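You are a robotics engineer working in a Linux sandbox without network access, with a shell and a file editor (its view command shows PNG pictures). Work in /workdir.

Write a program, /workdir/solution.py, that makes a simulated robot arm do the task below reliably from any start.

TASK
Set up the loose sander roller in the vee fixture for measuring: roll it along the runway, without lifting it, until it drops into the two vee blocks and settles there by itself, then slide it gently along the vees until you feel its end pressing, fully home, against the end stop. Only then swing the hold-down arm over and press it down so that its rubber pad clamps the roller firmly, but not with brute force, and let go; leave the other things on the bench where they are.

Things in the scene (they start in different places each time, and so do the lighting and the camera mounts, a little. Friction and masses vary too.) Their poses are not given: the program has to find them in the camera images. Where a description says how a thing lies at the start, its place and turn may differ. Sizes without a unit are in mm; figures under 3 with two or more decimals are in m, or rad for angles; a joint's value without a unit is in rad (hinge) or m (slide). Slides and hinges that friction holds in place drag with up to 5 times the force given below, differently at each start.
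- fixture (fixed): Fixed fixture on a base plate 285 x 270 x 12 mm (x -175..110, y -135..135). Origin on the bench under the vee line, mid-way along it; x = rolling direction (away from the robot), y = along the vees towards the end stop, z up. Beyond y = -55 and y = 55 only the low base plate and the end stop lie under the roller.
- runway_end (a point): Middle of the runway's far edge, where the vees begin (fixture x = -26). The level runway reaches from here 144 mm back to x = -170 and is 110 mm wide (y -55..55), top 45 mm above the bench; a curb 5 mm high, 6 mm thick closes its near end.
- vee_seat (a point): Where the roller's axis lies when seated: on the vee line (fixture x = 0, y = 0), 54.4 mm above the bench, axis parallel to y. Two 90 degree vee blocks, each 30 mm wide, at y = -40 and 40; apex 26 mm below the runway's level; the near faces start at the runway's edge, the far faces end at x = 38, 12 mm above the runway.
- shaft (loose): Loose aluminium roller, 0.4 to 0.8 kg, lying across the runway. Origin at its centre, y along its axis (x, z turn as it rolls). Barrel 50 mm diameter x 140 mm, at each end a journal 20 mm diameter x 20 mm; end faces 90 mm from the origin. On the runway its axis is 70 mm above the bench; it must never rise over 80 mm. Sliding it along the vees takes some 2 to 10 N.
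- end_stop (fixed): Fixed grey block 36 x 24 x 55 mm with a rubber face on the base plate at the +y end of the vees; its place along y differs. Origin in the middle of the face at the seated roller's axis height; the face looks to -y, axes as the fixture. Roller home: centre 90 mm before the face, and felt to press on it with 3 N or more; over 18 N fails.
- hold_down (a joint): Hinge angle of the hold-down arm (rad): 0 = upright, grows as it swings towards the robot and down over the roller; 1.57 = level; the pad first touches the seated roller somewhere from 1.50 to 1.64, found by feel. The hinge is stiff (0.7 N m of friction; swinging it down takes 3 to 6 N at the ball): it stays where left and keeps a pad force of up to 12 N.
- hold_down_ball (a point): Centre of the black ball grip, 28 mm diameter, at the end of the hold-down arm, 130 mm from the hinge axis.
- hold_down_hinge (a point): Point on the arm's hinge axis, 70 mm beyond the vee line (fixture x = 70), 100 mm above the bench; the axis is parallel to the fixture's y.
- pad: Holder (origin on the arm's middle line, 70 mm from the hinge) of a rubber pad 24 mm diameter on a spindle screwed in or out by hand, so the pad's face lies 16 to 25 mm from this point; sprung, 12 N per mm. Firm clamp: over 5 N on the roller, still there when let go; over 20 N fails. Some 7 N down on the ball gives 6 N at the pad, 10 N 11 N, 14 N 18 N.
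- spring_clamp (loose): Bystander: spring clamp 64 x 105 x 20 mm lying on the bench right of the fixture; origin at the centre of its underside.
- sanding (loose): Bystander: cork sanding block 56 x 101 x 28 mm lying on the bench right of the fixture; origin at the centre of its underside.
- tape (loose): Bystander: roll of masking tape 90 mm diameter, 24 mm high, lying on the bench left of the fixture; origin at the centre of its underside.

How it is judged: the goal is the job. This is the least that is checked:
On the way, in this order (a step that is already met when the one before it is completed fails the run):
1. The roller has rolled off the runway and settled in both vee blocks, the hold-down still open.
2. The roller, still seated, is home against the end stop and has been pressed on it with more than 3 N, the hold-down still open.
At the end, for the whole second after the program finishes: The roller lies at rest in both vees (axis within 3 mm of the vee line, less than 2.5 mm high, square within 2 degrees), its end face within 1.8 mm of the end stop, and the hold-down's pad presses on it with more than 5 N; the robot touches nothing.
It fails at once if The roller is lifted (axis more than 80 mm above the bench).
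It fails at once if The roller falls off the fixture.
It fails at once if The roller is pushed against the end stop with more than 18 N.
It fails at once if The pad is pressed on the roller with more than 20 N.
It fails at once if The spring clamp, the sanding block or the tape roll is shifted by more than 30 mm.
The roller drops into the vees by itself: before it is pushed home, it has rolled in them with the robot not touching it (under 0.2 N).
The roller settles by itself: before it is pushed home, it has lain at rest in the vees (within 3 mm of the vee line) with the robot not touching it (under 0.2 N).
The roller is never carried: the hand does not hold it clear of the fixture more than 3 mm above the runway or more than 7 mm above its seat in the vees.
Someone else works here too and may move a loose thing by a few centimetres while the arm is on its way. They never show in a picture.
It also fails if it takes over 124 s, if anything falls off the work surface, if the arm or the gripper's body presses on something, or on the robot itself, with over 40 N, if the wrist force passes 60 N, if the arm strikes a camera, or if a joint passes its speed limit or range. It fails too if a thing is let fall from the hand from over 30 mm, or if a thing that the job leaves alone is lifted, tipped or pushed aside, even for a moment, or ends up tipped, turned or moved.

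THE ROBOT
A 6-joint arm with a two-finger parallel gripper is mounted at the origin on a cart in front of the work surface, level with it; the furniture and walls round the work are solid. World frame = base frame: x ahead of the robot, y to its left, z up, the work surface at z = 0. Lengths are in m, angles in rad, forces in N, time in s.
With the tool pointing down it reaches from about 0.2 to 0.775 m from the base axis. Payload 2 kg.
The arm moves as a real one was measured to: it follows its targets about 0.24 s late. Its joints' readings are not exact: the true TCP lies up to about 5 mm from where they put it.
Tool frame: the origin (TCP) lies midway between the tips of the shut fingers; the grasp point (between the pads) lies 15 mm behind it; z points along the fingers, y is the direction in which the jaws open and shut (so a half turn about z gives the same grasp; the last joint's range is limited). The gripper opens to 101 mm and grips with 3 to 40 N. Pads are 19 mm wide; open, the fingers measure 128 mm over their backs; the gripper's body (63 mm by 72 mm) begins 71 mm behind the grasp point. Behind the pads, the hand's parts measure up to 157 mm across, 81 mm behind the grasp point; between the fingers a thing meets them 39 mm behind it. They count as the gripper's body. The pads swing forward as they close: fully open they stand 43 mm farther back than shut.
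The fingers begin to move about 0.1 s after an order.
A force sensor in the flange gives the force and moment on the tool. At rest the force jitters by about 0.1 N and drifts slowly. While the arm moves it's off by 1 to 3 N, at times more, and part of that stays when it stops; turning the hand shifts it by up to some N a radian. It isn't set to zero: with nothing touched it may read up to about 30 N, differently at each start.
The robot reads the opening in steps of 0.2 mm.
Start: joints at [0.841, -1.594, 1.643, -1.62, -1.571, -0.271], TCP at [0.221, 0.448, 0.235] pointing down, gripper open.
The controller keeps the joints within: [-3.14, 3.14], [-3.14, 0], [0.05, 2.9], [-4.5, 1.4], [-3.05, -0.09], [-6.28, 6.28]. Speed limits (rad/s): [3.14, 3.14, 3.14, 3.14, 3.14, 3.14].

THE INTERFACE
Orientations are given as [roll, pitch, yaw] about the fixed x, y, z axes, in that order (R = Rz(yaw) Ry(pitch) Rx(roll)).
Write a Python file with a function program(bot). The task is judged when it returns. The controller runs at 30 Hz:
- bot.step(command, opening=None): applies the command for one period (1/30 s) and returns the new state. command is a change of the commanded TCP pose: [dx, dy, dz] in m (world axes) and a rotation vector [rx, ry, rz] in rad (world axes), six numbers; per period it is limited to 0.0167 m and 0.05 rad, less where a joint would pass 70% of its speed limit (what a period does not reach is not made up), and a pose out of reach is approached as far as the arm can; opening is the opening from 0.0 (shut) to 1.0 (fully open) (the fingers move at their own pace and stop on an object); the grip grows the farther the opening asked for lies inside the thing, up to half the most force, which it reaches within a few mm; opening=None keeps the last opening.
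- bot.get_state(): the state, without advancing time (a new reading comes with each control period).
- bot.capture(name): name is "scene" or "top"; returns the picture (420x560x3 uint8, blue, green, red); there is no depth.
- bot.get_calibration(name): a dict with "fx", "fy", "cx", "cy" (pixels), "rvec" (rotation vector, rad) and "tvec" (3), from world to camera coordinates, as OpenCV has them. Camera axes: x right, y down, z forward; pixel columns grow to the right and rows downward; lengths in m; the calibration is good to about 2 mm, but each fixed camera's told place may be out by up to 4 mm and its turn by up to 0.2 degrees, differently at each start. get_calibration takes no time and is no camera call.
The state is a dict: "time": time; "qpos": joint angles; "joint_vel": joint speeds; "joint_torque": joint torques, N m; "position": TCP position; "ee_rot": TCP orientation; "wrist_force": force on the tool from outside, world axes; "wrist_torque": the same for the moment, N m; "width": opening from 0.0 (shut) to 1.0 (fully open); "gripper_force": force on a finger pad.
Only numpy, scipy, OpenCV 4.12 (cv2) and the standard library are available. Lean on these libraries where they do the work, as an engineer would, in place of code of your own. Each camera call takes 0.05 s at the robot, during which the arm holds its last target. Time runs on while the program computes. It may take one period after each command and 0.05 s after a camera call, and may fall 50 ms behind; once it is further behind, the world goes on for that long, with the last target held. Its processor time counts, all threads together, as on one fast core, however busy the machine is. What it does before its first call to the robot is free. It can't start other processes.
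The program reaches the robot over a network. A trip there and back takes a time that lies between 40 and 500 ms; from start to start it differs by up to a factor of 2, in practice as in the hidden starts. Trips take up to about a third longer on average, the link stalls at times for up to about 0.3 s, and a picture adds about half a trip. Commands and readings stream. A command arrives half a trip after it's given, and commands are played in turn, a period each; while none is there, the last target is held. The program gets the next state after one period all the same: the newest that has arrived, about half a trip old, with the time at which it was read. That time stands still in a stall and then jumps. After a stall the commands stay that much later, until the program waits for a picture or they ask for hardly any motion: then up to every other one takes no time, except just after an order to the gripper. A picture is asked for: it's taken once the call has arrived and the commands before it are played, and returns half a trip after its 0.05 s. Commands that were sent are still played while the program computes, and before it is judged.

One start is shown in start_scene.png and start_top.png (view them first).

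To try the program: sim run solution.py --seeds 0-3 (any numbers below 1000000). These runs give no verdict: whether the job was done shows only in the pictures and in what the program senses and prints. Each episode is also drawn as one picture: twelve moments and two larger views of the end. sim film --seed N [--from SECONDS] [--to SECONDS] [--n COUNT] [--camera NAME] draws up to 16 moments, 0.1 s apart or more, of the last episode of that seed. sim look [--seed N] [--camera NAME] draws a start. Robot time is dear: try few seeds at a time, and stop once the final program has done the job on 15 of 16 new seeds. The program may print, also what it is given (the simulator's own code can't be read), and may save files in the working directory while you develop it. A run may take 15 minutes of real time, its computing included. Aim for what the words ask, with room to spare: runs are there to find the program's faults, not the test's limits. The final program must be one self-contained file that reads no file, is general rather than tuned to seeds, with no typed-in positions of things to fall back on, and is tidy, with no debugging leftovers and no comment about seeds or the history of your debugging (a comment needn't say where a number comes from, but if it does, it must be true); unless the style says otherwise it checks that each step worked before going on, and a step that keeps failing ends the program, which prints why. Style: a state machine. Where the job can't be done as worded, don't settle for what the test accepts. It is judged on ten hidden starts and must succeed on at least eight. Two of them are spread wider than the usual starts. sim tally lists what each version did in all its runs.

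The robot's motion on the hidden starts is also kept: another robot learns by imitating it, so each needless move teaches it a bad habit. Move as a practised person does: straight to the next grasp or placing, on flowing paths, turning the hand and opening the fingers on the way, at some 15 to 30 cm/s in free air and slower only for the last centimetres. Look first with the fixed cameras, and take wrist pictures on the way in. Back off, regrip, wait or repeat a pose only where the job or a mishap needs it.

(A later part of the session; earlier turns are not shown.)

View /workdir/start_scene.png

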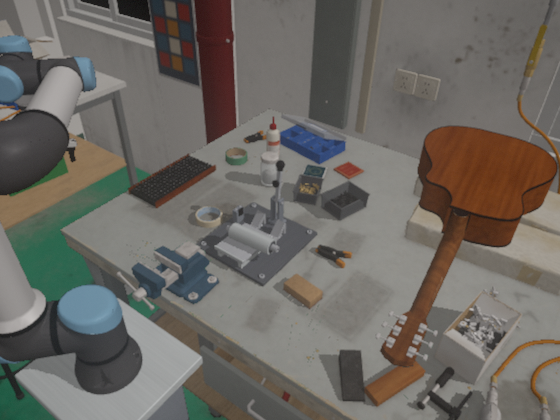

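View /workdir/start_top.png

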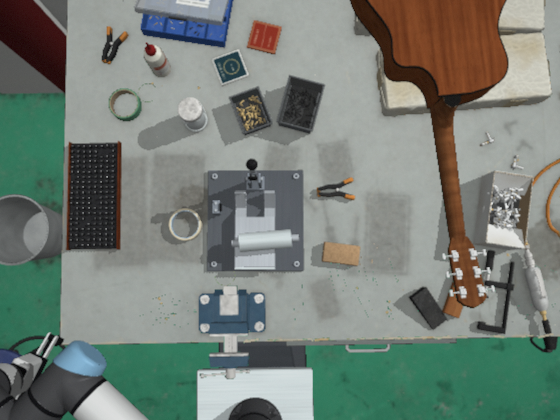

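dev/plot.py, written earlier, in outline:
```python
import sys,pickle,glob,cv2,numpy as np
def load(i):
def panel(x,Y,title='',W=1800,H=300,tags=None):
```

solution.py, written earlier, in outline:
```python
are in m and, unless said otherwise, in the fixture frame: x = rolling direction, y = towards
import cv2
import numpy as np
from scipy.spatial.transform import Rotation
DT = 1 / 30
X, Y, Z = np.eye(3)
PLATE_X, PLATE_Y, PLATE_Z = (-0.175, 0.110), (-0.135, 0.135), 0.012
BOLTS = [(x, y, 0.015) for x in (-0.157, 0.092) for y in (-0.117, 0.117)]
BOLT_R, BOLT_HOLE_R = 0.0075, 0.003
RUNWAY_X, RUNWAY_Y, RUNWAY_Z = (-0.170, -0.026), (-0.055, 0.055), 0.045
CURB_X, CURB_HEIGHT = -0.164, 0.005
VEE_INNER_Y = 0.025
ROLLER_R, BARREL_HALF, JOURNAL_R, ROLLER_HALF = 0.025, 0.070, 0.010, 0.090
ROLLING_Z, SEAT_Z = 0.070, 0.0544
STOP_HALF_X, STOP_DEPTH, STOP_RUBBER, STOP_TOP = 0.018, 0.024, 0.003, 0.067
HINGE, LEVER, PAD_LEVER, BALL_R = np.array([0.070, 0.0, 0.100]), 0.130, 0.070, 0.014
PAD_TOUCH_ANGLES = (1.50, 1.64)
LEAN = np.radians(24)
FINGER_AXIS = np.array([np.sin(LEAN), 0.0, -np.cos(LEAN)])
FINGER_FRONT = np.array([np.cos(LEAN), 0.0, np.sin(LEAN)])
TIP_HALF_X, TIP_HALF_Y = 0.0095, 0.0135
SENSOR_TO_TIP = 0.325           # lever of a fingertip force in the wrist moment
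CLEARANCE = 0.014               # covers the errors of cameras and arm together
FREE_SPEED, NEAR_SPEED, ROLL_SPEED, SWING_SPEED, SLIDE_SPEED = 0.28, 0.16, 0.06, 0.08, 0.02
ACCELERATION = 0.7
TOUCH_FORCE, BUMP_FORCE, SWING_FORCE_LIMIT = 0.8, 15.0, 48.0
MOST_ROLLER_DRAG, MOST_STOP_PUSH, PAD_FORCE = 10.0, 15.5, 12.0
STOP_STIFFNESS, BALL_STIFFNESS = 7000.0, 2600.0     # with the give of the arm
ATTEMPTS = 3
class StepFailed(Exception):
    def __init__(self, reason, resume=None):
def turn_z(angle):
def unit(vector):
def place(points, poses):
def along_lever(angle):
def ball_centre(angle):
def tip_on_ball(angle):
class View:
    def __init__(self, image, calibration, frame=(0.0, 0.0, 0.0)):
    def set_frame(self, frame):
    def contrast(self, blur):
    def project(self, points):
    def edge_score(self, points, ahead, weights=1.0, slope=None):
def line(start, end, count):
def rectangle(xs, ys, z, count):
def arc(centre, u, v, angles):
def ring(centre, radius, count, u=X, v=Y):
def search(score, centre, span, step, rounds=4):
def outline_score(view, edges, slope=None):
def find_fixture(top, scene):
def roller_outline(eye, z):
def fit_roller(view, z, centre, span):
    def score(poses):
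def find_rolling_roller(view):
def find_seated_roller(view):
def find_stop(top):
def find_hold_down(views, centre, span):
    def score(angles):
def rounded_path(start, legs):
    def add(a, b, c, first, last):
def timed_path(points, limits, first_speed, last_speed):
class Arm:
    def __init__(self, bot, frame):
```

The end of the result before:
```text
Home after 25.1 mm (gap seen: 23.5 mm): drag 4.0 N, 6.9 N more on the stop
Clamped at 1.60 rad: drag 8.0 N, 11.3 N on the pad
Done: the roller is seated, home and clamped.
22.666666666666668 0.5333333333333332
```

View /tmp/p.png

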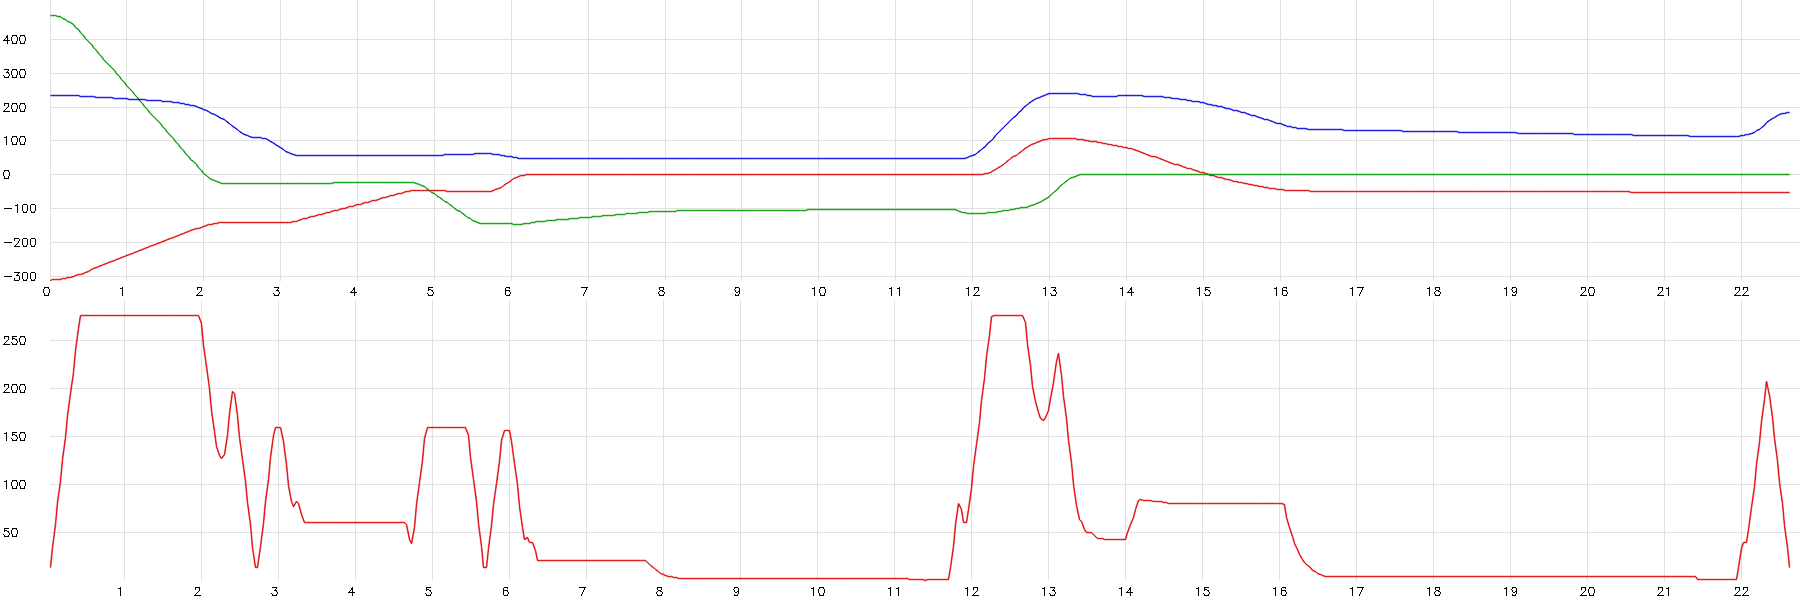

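```bash
cd /workdir; cat solution.py dev/wrap.py > dev/run.py; sim run dev/run.py --seeds 0-1; python3 dev/plot.py -1
```

View /tmp/p.png

View /tmp/a.png

```text
seed 0: ran (27.07 s, 0.22 s of it while the program computed)
  peaks (forces smoothed over 0.04 s; joint_speed as a share of its limit): {'wrist_N': 13.34, 'joint_speed': 0.28}
  printed:
    frame [ 565.  -85. -195.] scene-top [-1.9  2. ] roller [-80.5 -25.5  67.5] stop 98.5 hd -0.145
    relook [-80.5 -25.5  67.5] arrive -21.8 delay 0.51
    seated -0.022
    Home after 30.4 mm (gap seen: 30.5 mm): drag 1.7 N, 7.6 N more on the stop
    Clamped at 1.59 rad: drag 6.5 N, 10.8 N on the pad
    Done: the roller is seated, home and clamped.
    key -0.0661
seed 1: ran (30.59 s, 0.22 s of it while the program computed)
  peaks (forces smoothed over 0.04 s; joint_speed as a share of its limit): {'wrist_N': 14.2, 'joint_speed': 0.26}
  printed:
    frame [612.  39. 178.] scene-top [ 7.2 -1.9] roller [-93.5 -26.   52.5] stop 89.5 hd 0.058
    relook [-93.5 -26.   52.5] arrive -22.5 delay 0.57
    seated -0.0215
    Home after 22.3 mm (gap seen: 21.0 mm): drag 2.3 N, 7.5 N more on the stop
    Clamped at 1.64 rad: drag 6.2 N, 11.3 N on the pad
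    Done: the roller is seated, home and clamped.
    key -0.0736
seed 0 drawn, picture: /workdir/pics/film_11_0.png
seed 1 drawn, picture: /workdir/pics/film_11_1.png
2 run
```

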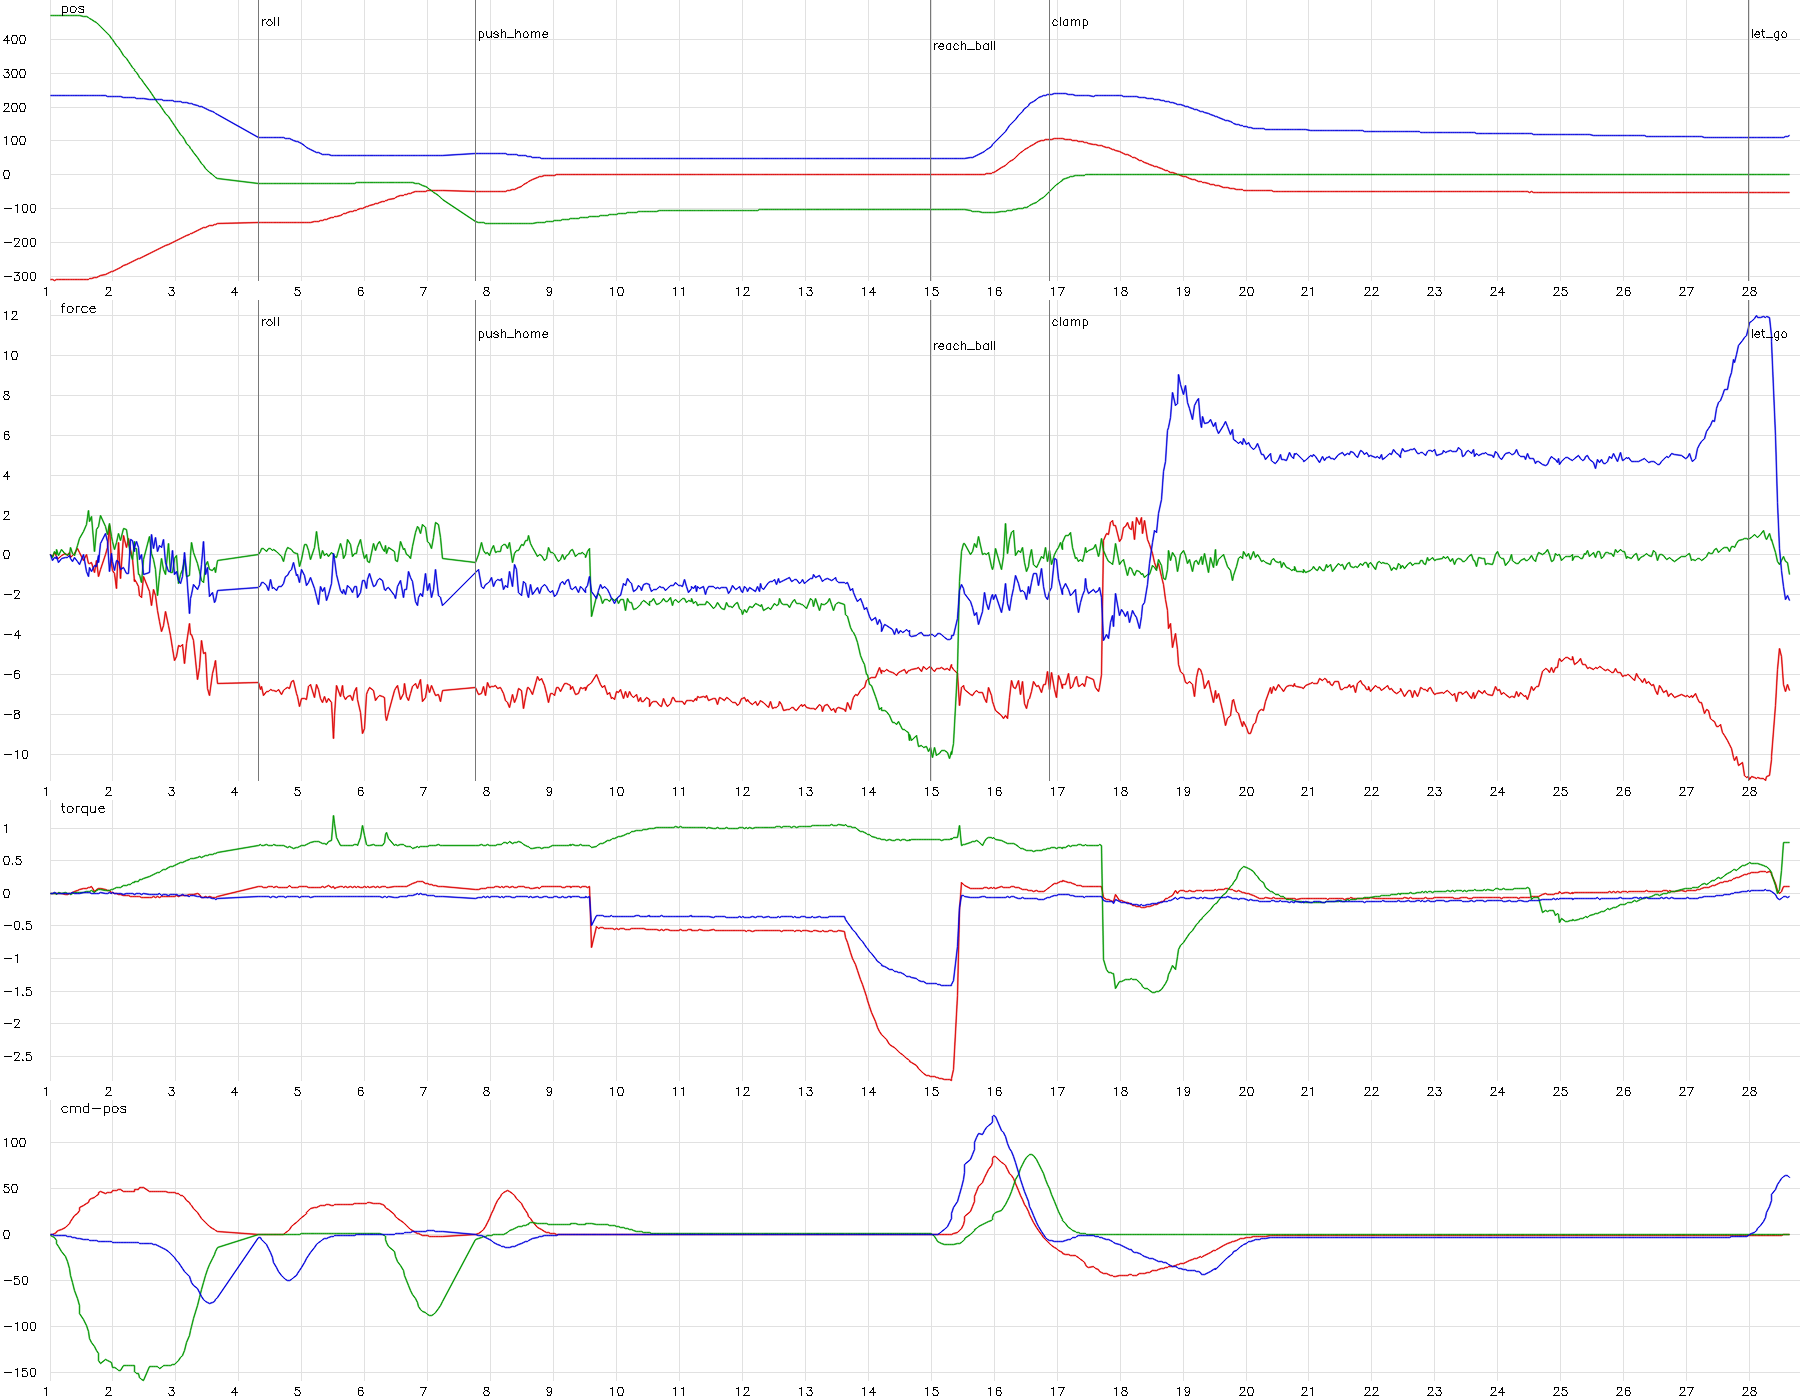

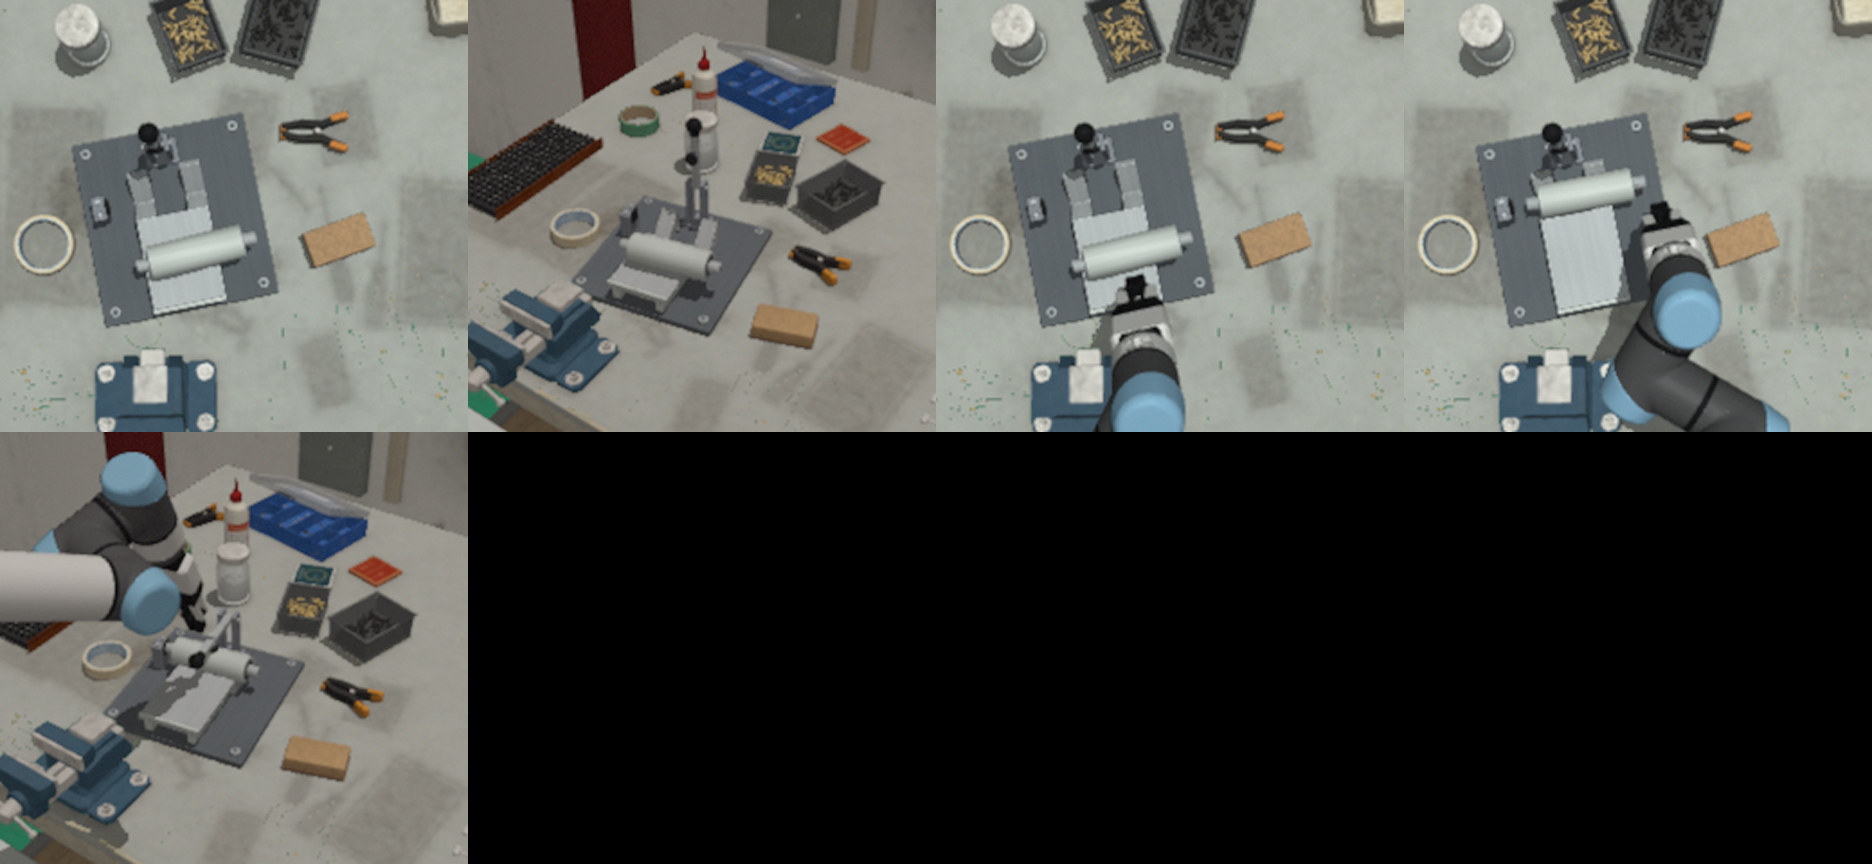

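```bash
cd /workdir; cat > dev/extra.py <<'E'
def EXTRA(job):
    global TAG
    TAG='repress'; arm=job.arm
    T=np.array(arm.targets); low=T[-60:][T[-60:,2].argmin()]
    arm.move((low+.005*Z,.1,0))
    for _ in range(45): arm.step(arm.target)
    while arm.target[2]>low[2]-.0006: arm.step(arm.target-.0012*DT*Z)
    for _ in range(25): arm.step(arm.target)
    while arm.target[2]<low[2]+.004: arm.step(arm.target+.002*DT*Z)
    arm.move((low+.05*Z,.1,0))
E
cat solution.py dev/wrap.py dev/extra.py > dev/run.py; sim run dev/run.py --seeds 2-3; cat solution.py dev/wrap.py > dev/run.py; sim run dev/run.py --seeds 4-7
cat > dev/an3.py <<'E'
from plot import *
sys.path.insert(0,'/workdir');import solution as S
np.set_printoptions(precision=1,suppress=True,linewidth=200)
def forces(d,tag):
    i=np.flatnonzero(d['tag']==tag)[0];f=d['f']-np.median(d['f'][i-10:i+10],0);m=d['m']-np.median(d['m'][i-10:i+10],0)
    return np.cross(m,S.FINGER_AXIS)/.325+np.outer(f@S.FINGER_AXIS,S.FINGER_AXIS)
if __name__=='__main__':
  rows=[]
  for a in sys.argv[1:]:
    d=load(a if '.' in a else int(a));F=forces(d,'clamp');E=d['p']*1e-3-.0095*S.FINGER_FRONT-S.HINGE
    k=np.isin(d['tag'],['clamp','let_go','repress']);M=np.cross(E,F)[:,1]/.13;r=(F*E).sum(1)/np.linalg.norm(E,axis=1)
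    k2=np.isin(d['tag'],['roll','push_home','reach_ball']);F2=forces(d,'push_home')
    rows.append(np.hstack([panel(d['t'][k2],F2[k2],a+' force',W=600,H=260),panel(d['t'][k],np.c_[M,F[:,1],r][k],'tangential, y, radial',W=800,H=260),panel(d['t'][k],np.linalg.norm(E,axis=1)[k].clip(.12,.145)*1e3,'radius',W=500,H=260)]))
  cv2.imwrite('/tmp/p.png',np.vstack(rows))
E
cd dev; python3 an3.py -7 -6 -5 -4 -3 -2 -1
```

View /tmp/p.png

```text
seed 2: ran (40.13 s, 0.23 s of it while the program computed)
  peaks (forces smoothed over 0.04 s; joint_speed as a share of its limit): {'wrist_N': 15.9, 'joint_speed': 0.27}
  printed:
    frame [ 585.  -25. -163.] scene-top [-3.2  6.3] roller [-107.5  -33.     7.5] stop 95.2 hd -0.087
    relook [-107.5  -33.     7.5] arrive -32.4 delay 0.45
    seated -0.028
    Home after 33.0 mm (gap seen: 33.2 mm): drag 1.7 N, 7.6 N more on the stop
    Clamped at 1.64 rad: drag 6.0 N, 10.8 N on the pad
    Done: the roller is seated, home and clamped.
    key -0.0592
seed 3: ran (39.84 s, 0.22 s of it while the program computed)
  peaks (forces smoothed over 0.04 s; joint_speed as a share of its limit): {'wrist_N': 19.28, 'joint_speed': 0.28}
  printed:
    frame [ 631. -123.   35.] scene-top [2. 5.] roller [-103.  -22.  -30.] stop 91.2 hd 0.050
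    relook [-103.  -22.  -30.] arrive -24.3 delay 0.48
    seated -0.0155
    Home after 16.7 mm (gap seen: 16.8 mm): drag 2.0 N, 7.5 N more on the stop
    Clamped at 1.63 rad: drag 5.5 N, 10.8 N on the pad
    Done: the roller is seated, home and clamped.
    key -0.0674
seed 2 drawn, picture: /workdir/pics/film_13_2.png
seed 3 drawn, picture: /workdir/pics/film_13_3.png
2 run
seed 4: ran (28.3 s, 0.23 s of it while the program computed)
  peaks (forces smoothed over 0.04 s; joint_speed as a share of its limit): {'wrist_N': 13.52, 'joint_speed': 0.26}
  printed:
    frame [ 620.   89. -173.] scene-top [1.  2.3] roller [-102.  -19.   75.] stop 88.5 hd 0.030
    relook [-102.  -19.   75.] arrive -13.3 delay 0.53
    seated -0.013000000000000001
    Home after 13.1 mm (gap seen: 11.5 mm): drag 1.8 N, 7.6 N more on the stop
    Clamped at 1.63 rad: drag 6.1 N, 10.9 N on the pad
    Done: the roller is seated, home and clamped.
    key -0.0684
seed 5: ran (28.3 s, 0.21 s of it while the program computed)
  peaks (forces smoothed over 0.04 s; joint_speed as a share of its limit): {'wrist_N': 13.14, 'joint_speed': 0.26}
  printed:
    frame [617.  38. -87.] scene-top [2.1 1.8] roller [-107.5  -37.5   22.5] stop 88.5 hd -0.050
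    relook [-107.5  -37.5   22.5] arrive -35.7 delay 0.47
    seated -0.0335
    Home after 32.3 mm (gap seen: 32.0 mm): drag 2.2 N, 7.5 N more on the stop
    Clamped at 1.63 rad: drag 6.3 N, 11.1 N on the pad
    Done: the roller is seated, home and clamped.
    key -0.0688
seed 6: ran (31.64 s, 0.22 s of it while the program computed)
  peaks (forces smoothed over 0.04 s; joint_speed as a share of its limit): {'wrist_N': 13.91, 'joint_speed': 0.28}
  printed:
    frame [591. -43. -48.] scene-top [4.  6.2] roller [-97. -23. -90.] stop 94.0 hd 0.168
    relook [-97. -23. -90.] arrive -29.4 delay 0.63
    seated -0.0295
    Home after 32.9 mm (gap seen: 33.5 mm): drag 1.9 N, 7.5 N more on the stop
    Clamped at 1.68 rad: drag 6.7 N, 10.9 N on the pad
    Done: the roller is seated, home and clamped.
    key -0.0979
seed 7: ran (31.86 s, 0.21 s of it while the program computed)
  peaks (forces smoothed over 0.04 s; joint_speed as a share of its limit): {'wrist_N': 13.19, 'joint_speed': 0.26}
  printed:
    frame [ 611.   74. -108.] scene-top [-4.9 -2.4] roller [-76.5 -20.  -37.5] stop 96.2 hd -0.037
    relook [-76.5 -20.  -37.5] arrive -21.9 delay 0.64
    seated -0.024
    Home after 31.9 mm (gap seen: 30.3 mm): drag 1.2 N, 7.7 N more on the stop
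    Clamped at 1.65 rad: drag 6.0 N, 11.0 N on the pad
    Stopped at 'let_go': the roller is not seen to be home
    key -0.0933
seed 4 drawn, picture: /workdir/pics/film_17_4.png
seed 5 drawn, picture: /workdir/pics/film_17_5.png
seed 6 drawn, picture: /workdir/pics/film_17_6.png
seed 7 drawn, picture: /workdir/pics/film_17_7.png
4 run
```

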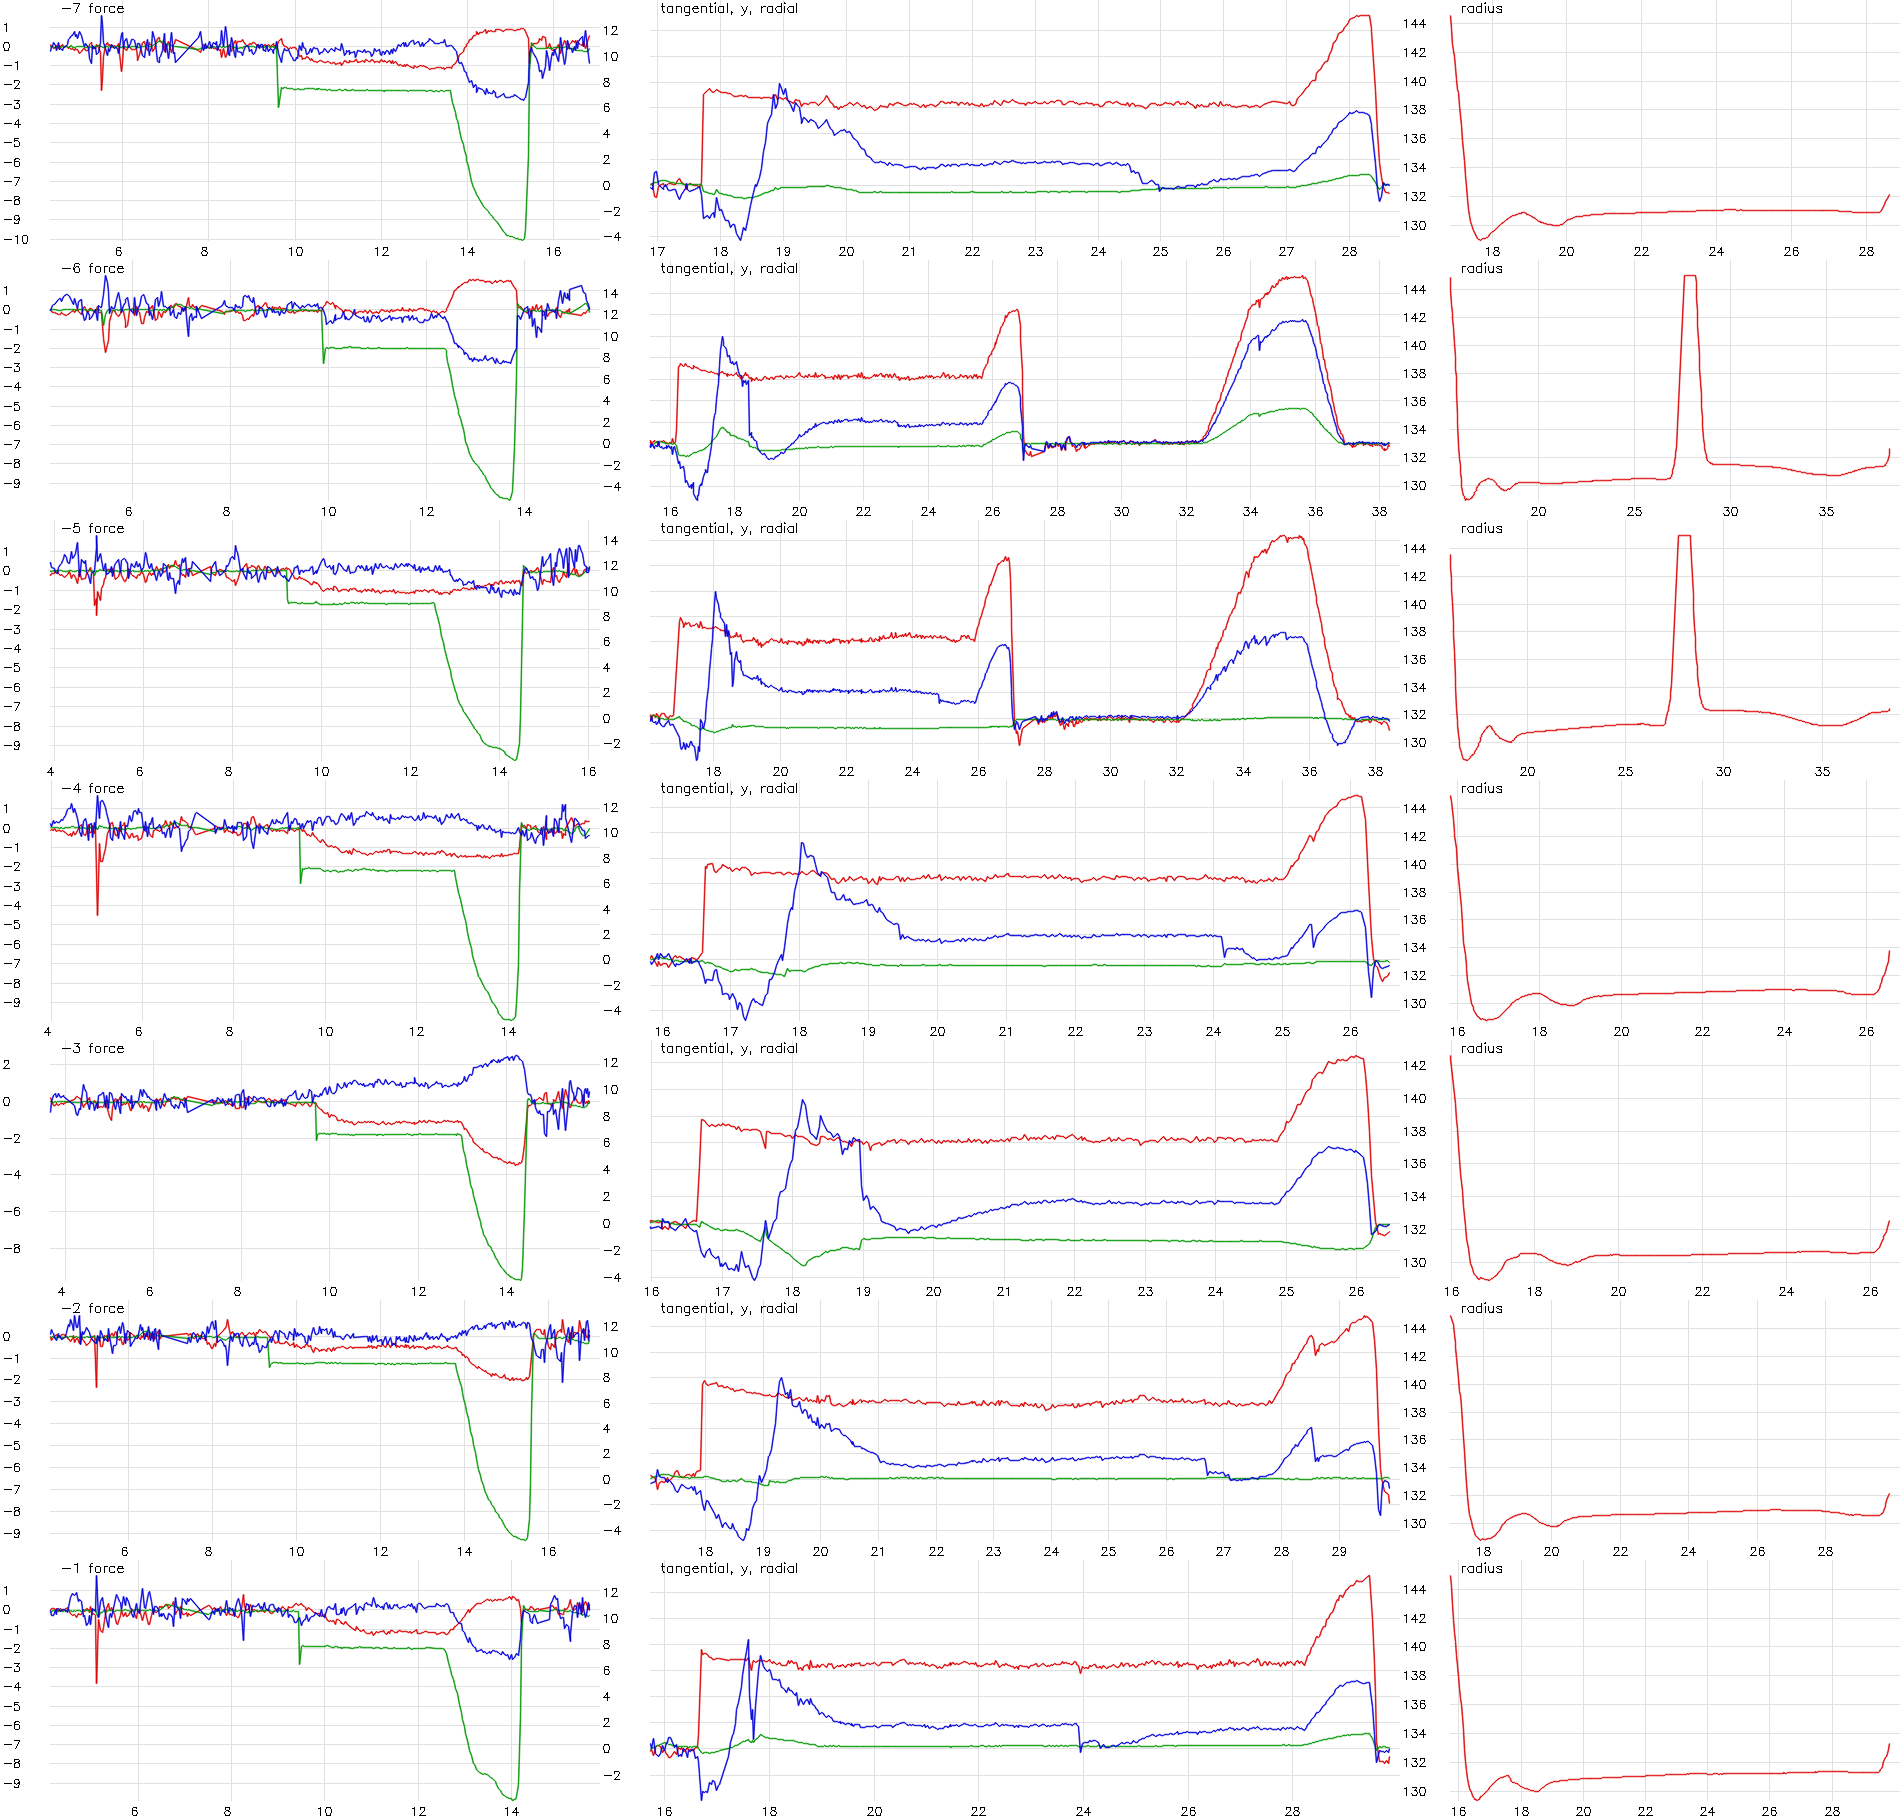

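```bash
cd /workdir/dev; cat > an4.py <<'E'
from plot import *
sys.path.insert(0,'/workdir');from solution import *
rows=[]
for a in sys.argv[1:]:
    d=load(int(a));P=d['pics'];fr=find_fixture(View(*P[0][2:]),View(*P[1][2:]))
    v=[View(p[2],p[3],fr[p[0]]) for p in P]
    print(a,P[0][3]['tvec'][0].round(4),'roll %.2f'%fit_roller(v[2],ROLLING_Z,(-.084,0,0),(.06,.06,.3))[1],'falseseat %.2f'%fit_roller(v[2],SEAT_Z,(0,-.02,0),(0,.04,0))[1],'seat %.2f'%fit_roller(v[3],SEAT_Z,(0,-.02,0),(0,.04,0))[1],'falseroll %.2f'%fit_roller(v[3],ROLLING_Z,(-.084,0,0),(.06,.06,.3))[1],'end',fit_roller(v[-1],SEAT_Z,(0,-.02,0),(0,.04,0)),find_stop(v[0])-.09,find_hold_down([v[-1]],.8,1.))
    c=v[-1].project(np.array([-.02,0,.07])).astype(int)-50
    e=cv2.resize(P[-1][2][c[1]:c[1]+100,c[0]:c[0]+100],(400,400),interpolation=cv2.INTER_CUBIC)
    df=cv2.resize(cv2.absdiff(P[0][2],P[3][2])[100:330,130:420],(500,400));df=cv2.convertScaleAbs(df,alpha=3)
    rows.append(np.hstack([df,e]))
if len(rows)%2:rows.append(rows[0]*0)
cv2.imwrite('/tmp/a.png',np.vstack([np.hstack(rows[i:i+2]) for i in range(0,len(rows),2)]))
E
python3 an4.py -8 -7 -6 -5 -4 -3 -2 -1
```

View /tmp/a.png

```text
-8 -0.0661 roll 0.47 falseseat 0.02 seat 0.51 falseroll 0.31 end (array([0.    , 0.0065, 0.    ]), 0.361716435329124) 0.008500000000000008 1.5550000000000002
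-7 -0.0736 roll 0.42 falseseat 0.01 seat 0.50 falseroll 0.33 end (array([ 0.    , -0.0005,  0.    ]), 0.5142694249556514) -0.0004999999999999866 1.62
-6 -0.0674 roll 0.44 falseseat -0.01 seat 0.43 falseroll 0.29 end (array([0., 0., 0.]), 0.37873793055913557) 0.0012500000000000011 1.5975000000000001
-5 -0.0592 roll 0.48 falseseat 0.11 seat 0.43 falseroll 0.29 end (array([0.    , 0.0015, 0.    ]), 0.4275991120374254) 0.005250000000000005 1.6075000000000002
-4 -0.0688 roll 0.46 falseseat 0.02 seat 0.42 falseroll 0.30 end (array([ 0.   , -0.003,  0.   ]), 0.34442539427123686) -0.0014999999999999875 1.5950000000000002
-3 -0.0684 roll 0.55 falseseat 0.00 seat 0.52 falseroll 0.32 end (array([ 0.   , -0.002,  0.   ]), 0.39531859862215146) -0.0014999999999999875 1.6
-2 -0.0933 roll 0.54 falseseat 0.00 seat 0.43 falseroll 0.29 end (array([0.    , 0.0075, 0.    ]), 0.3194927730758702) 0.0062500000000000056 1.605
-1 -0.0979 roll 0.44 falseseat -0.00 seat 0.43 falseroll 0.24 end (array([0.   , 0.003, 0.   ]), 0.4163352712950261) 0.0040000000000000036 1.6475
```

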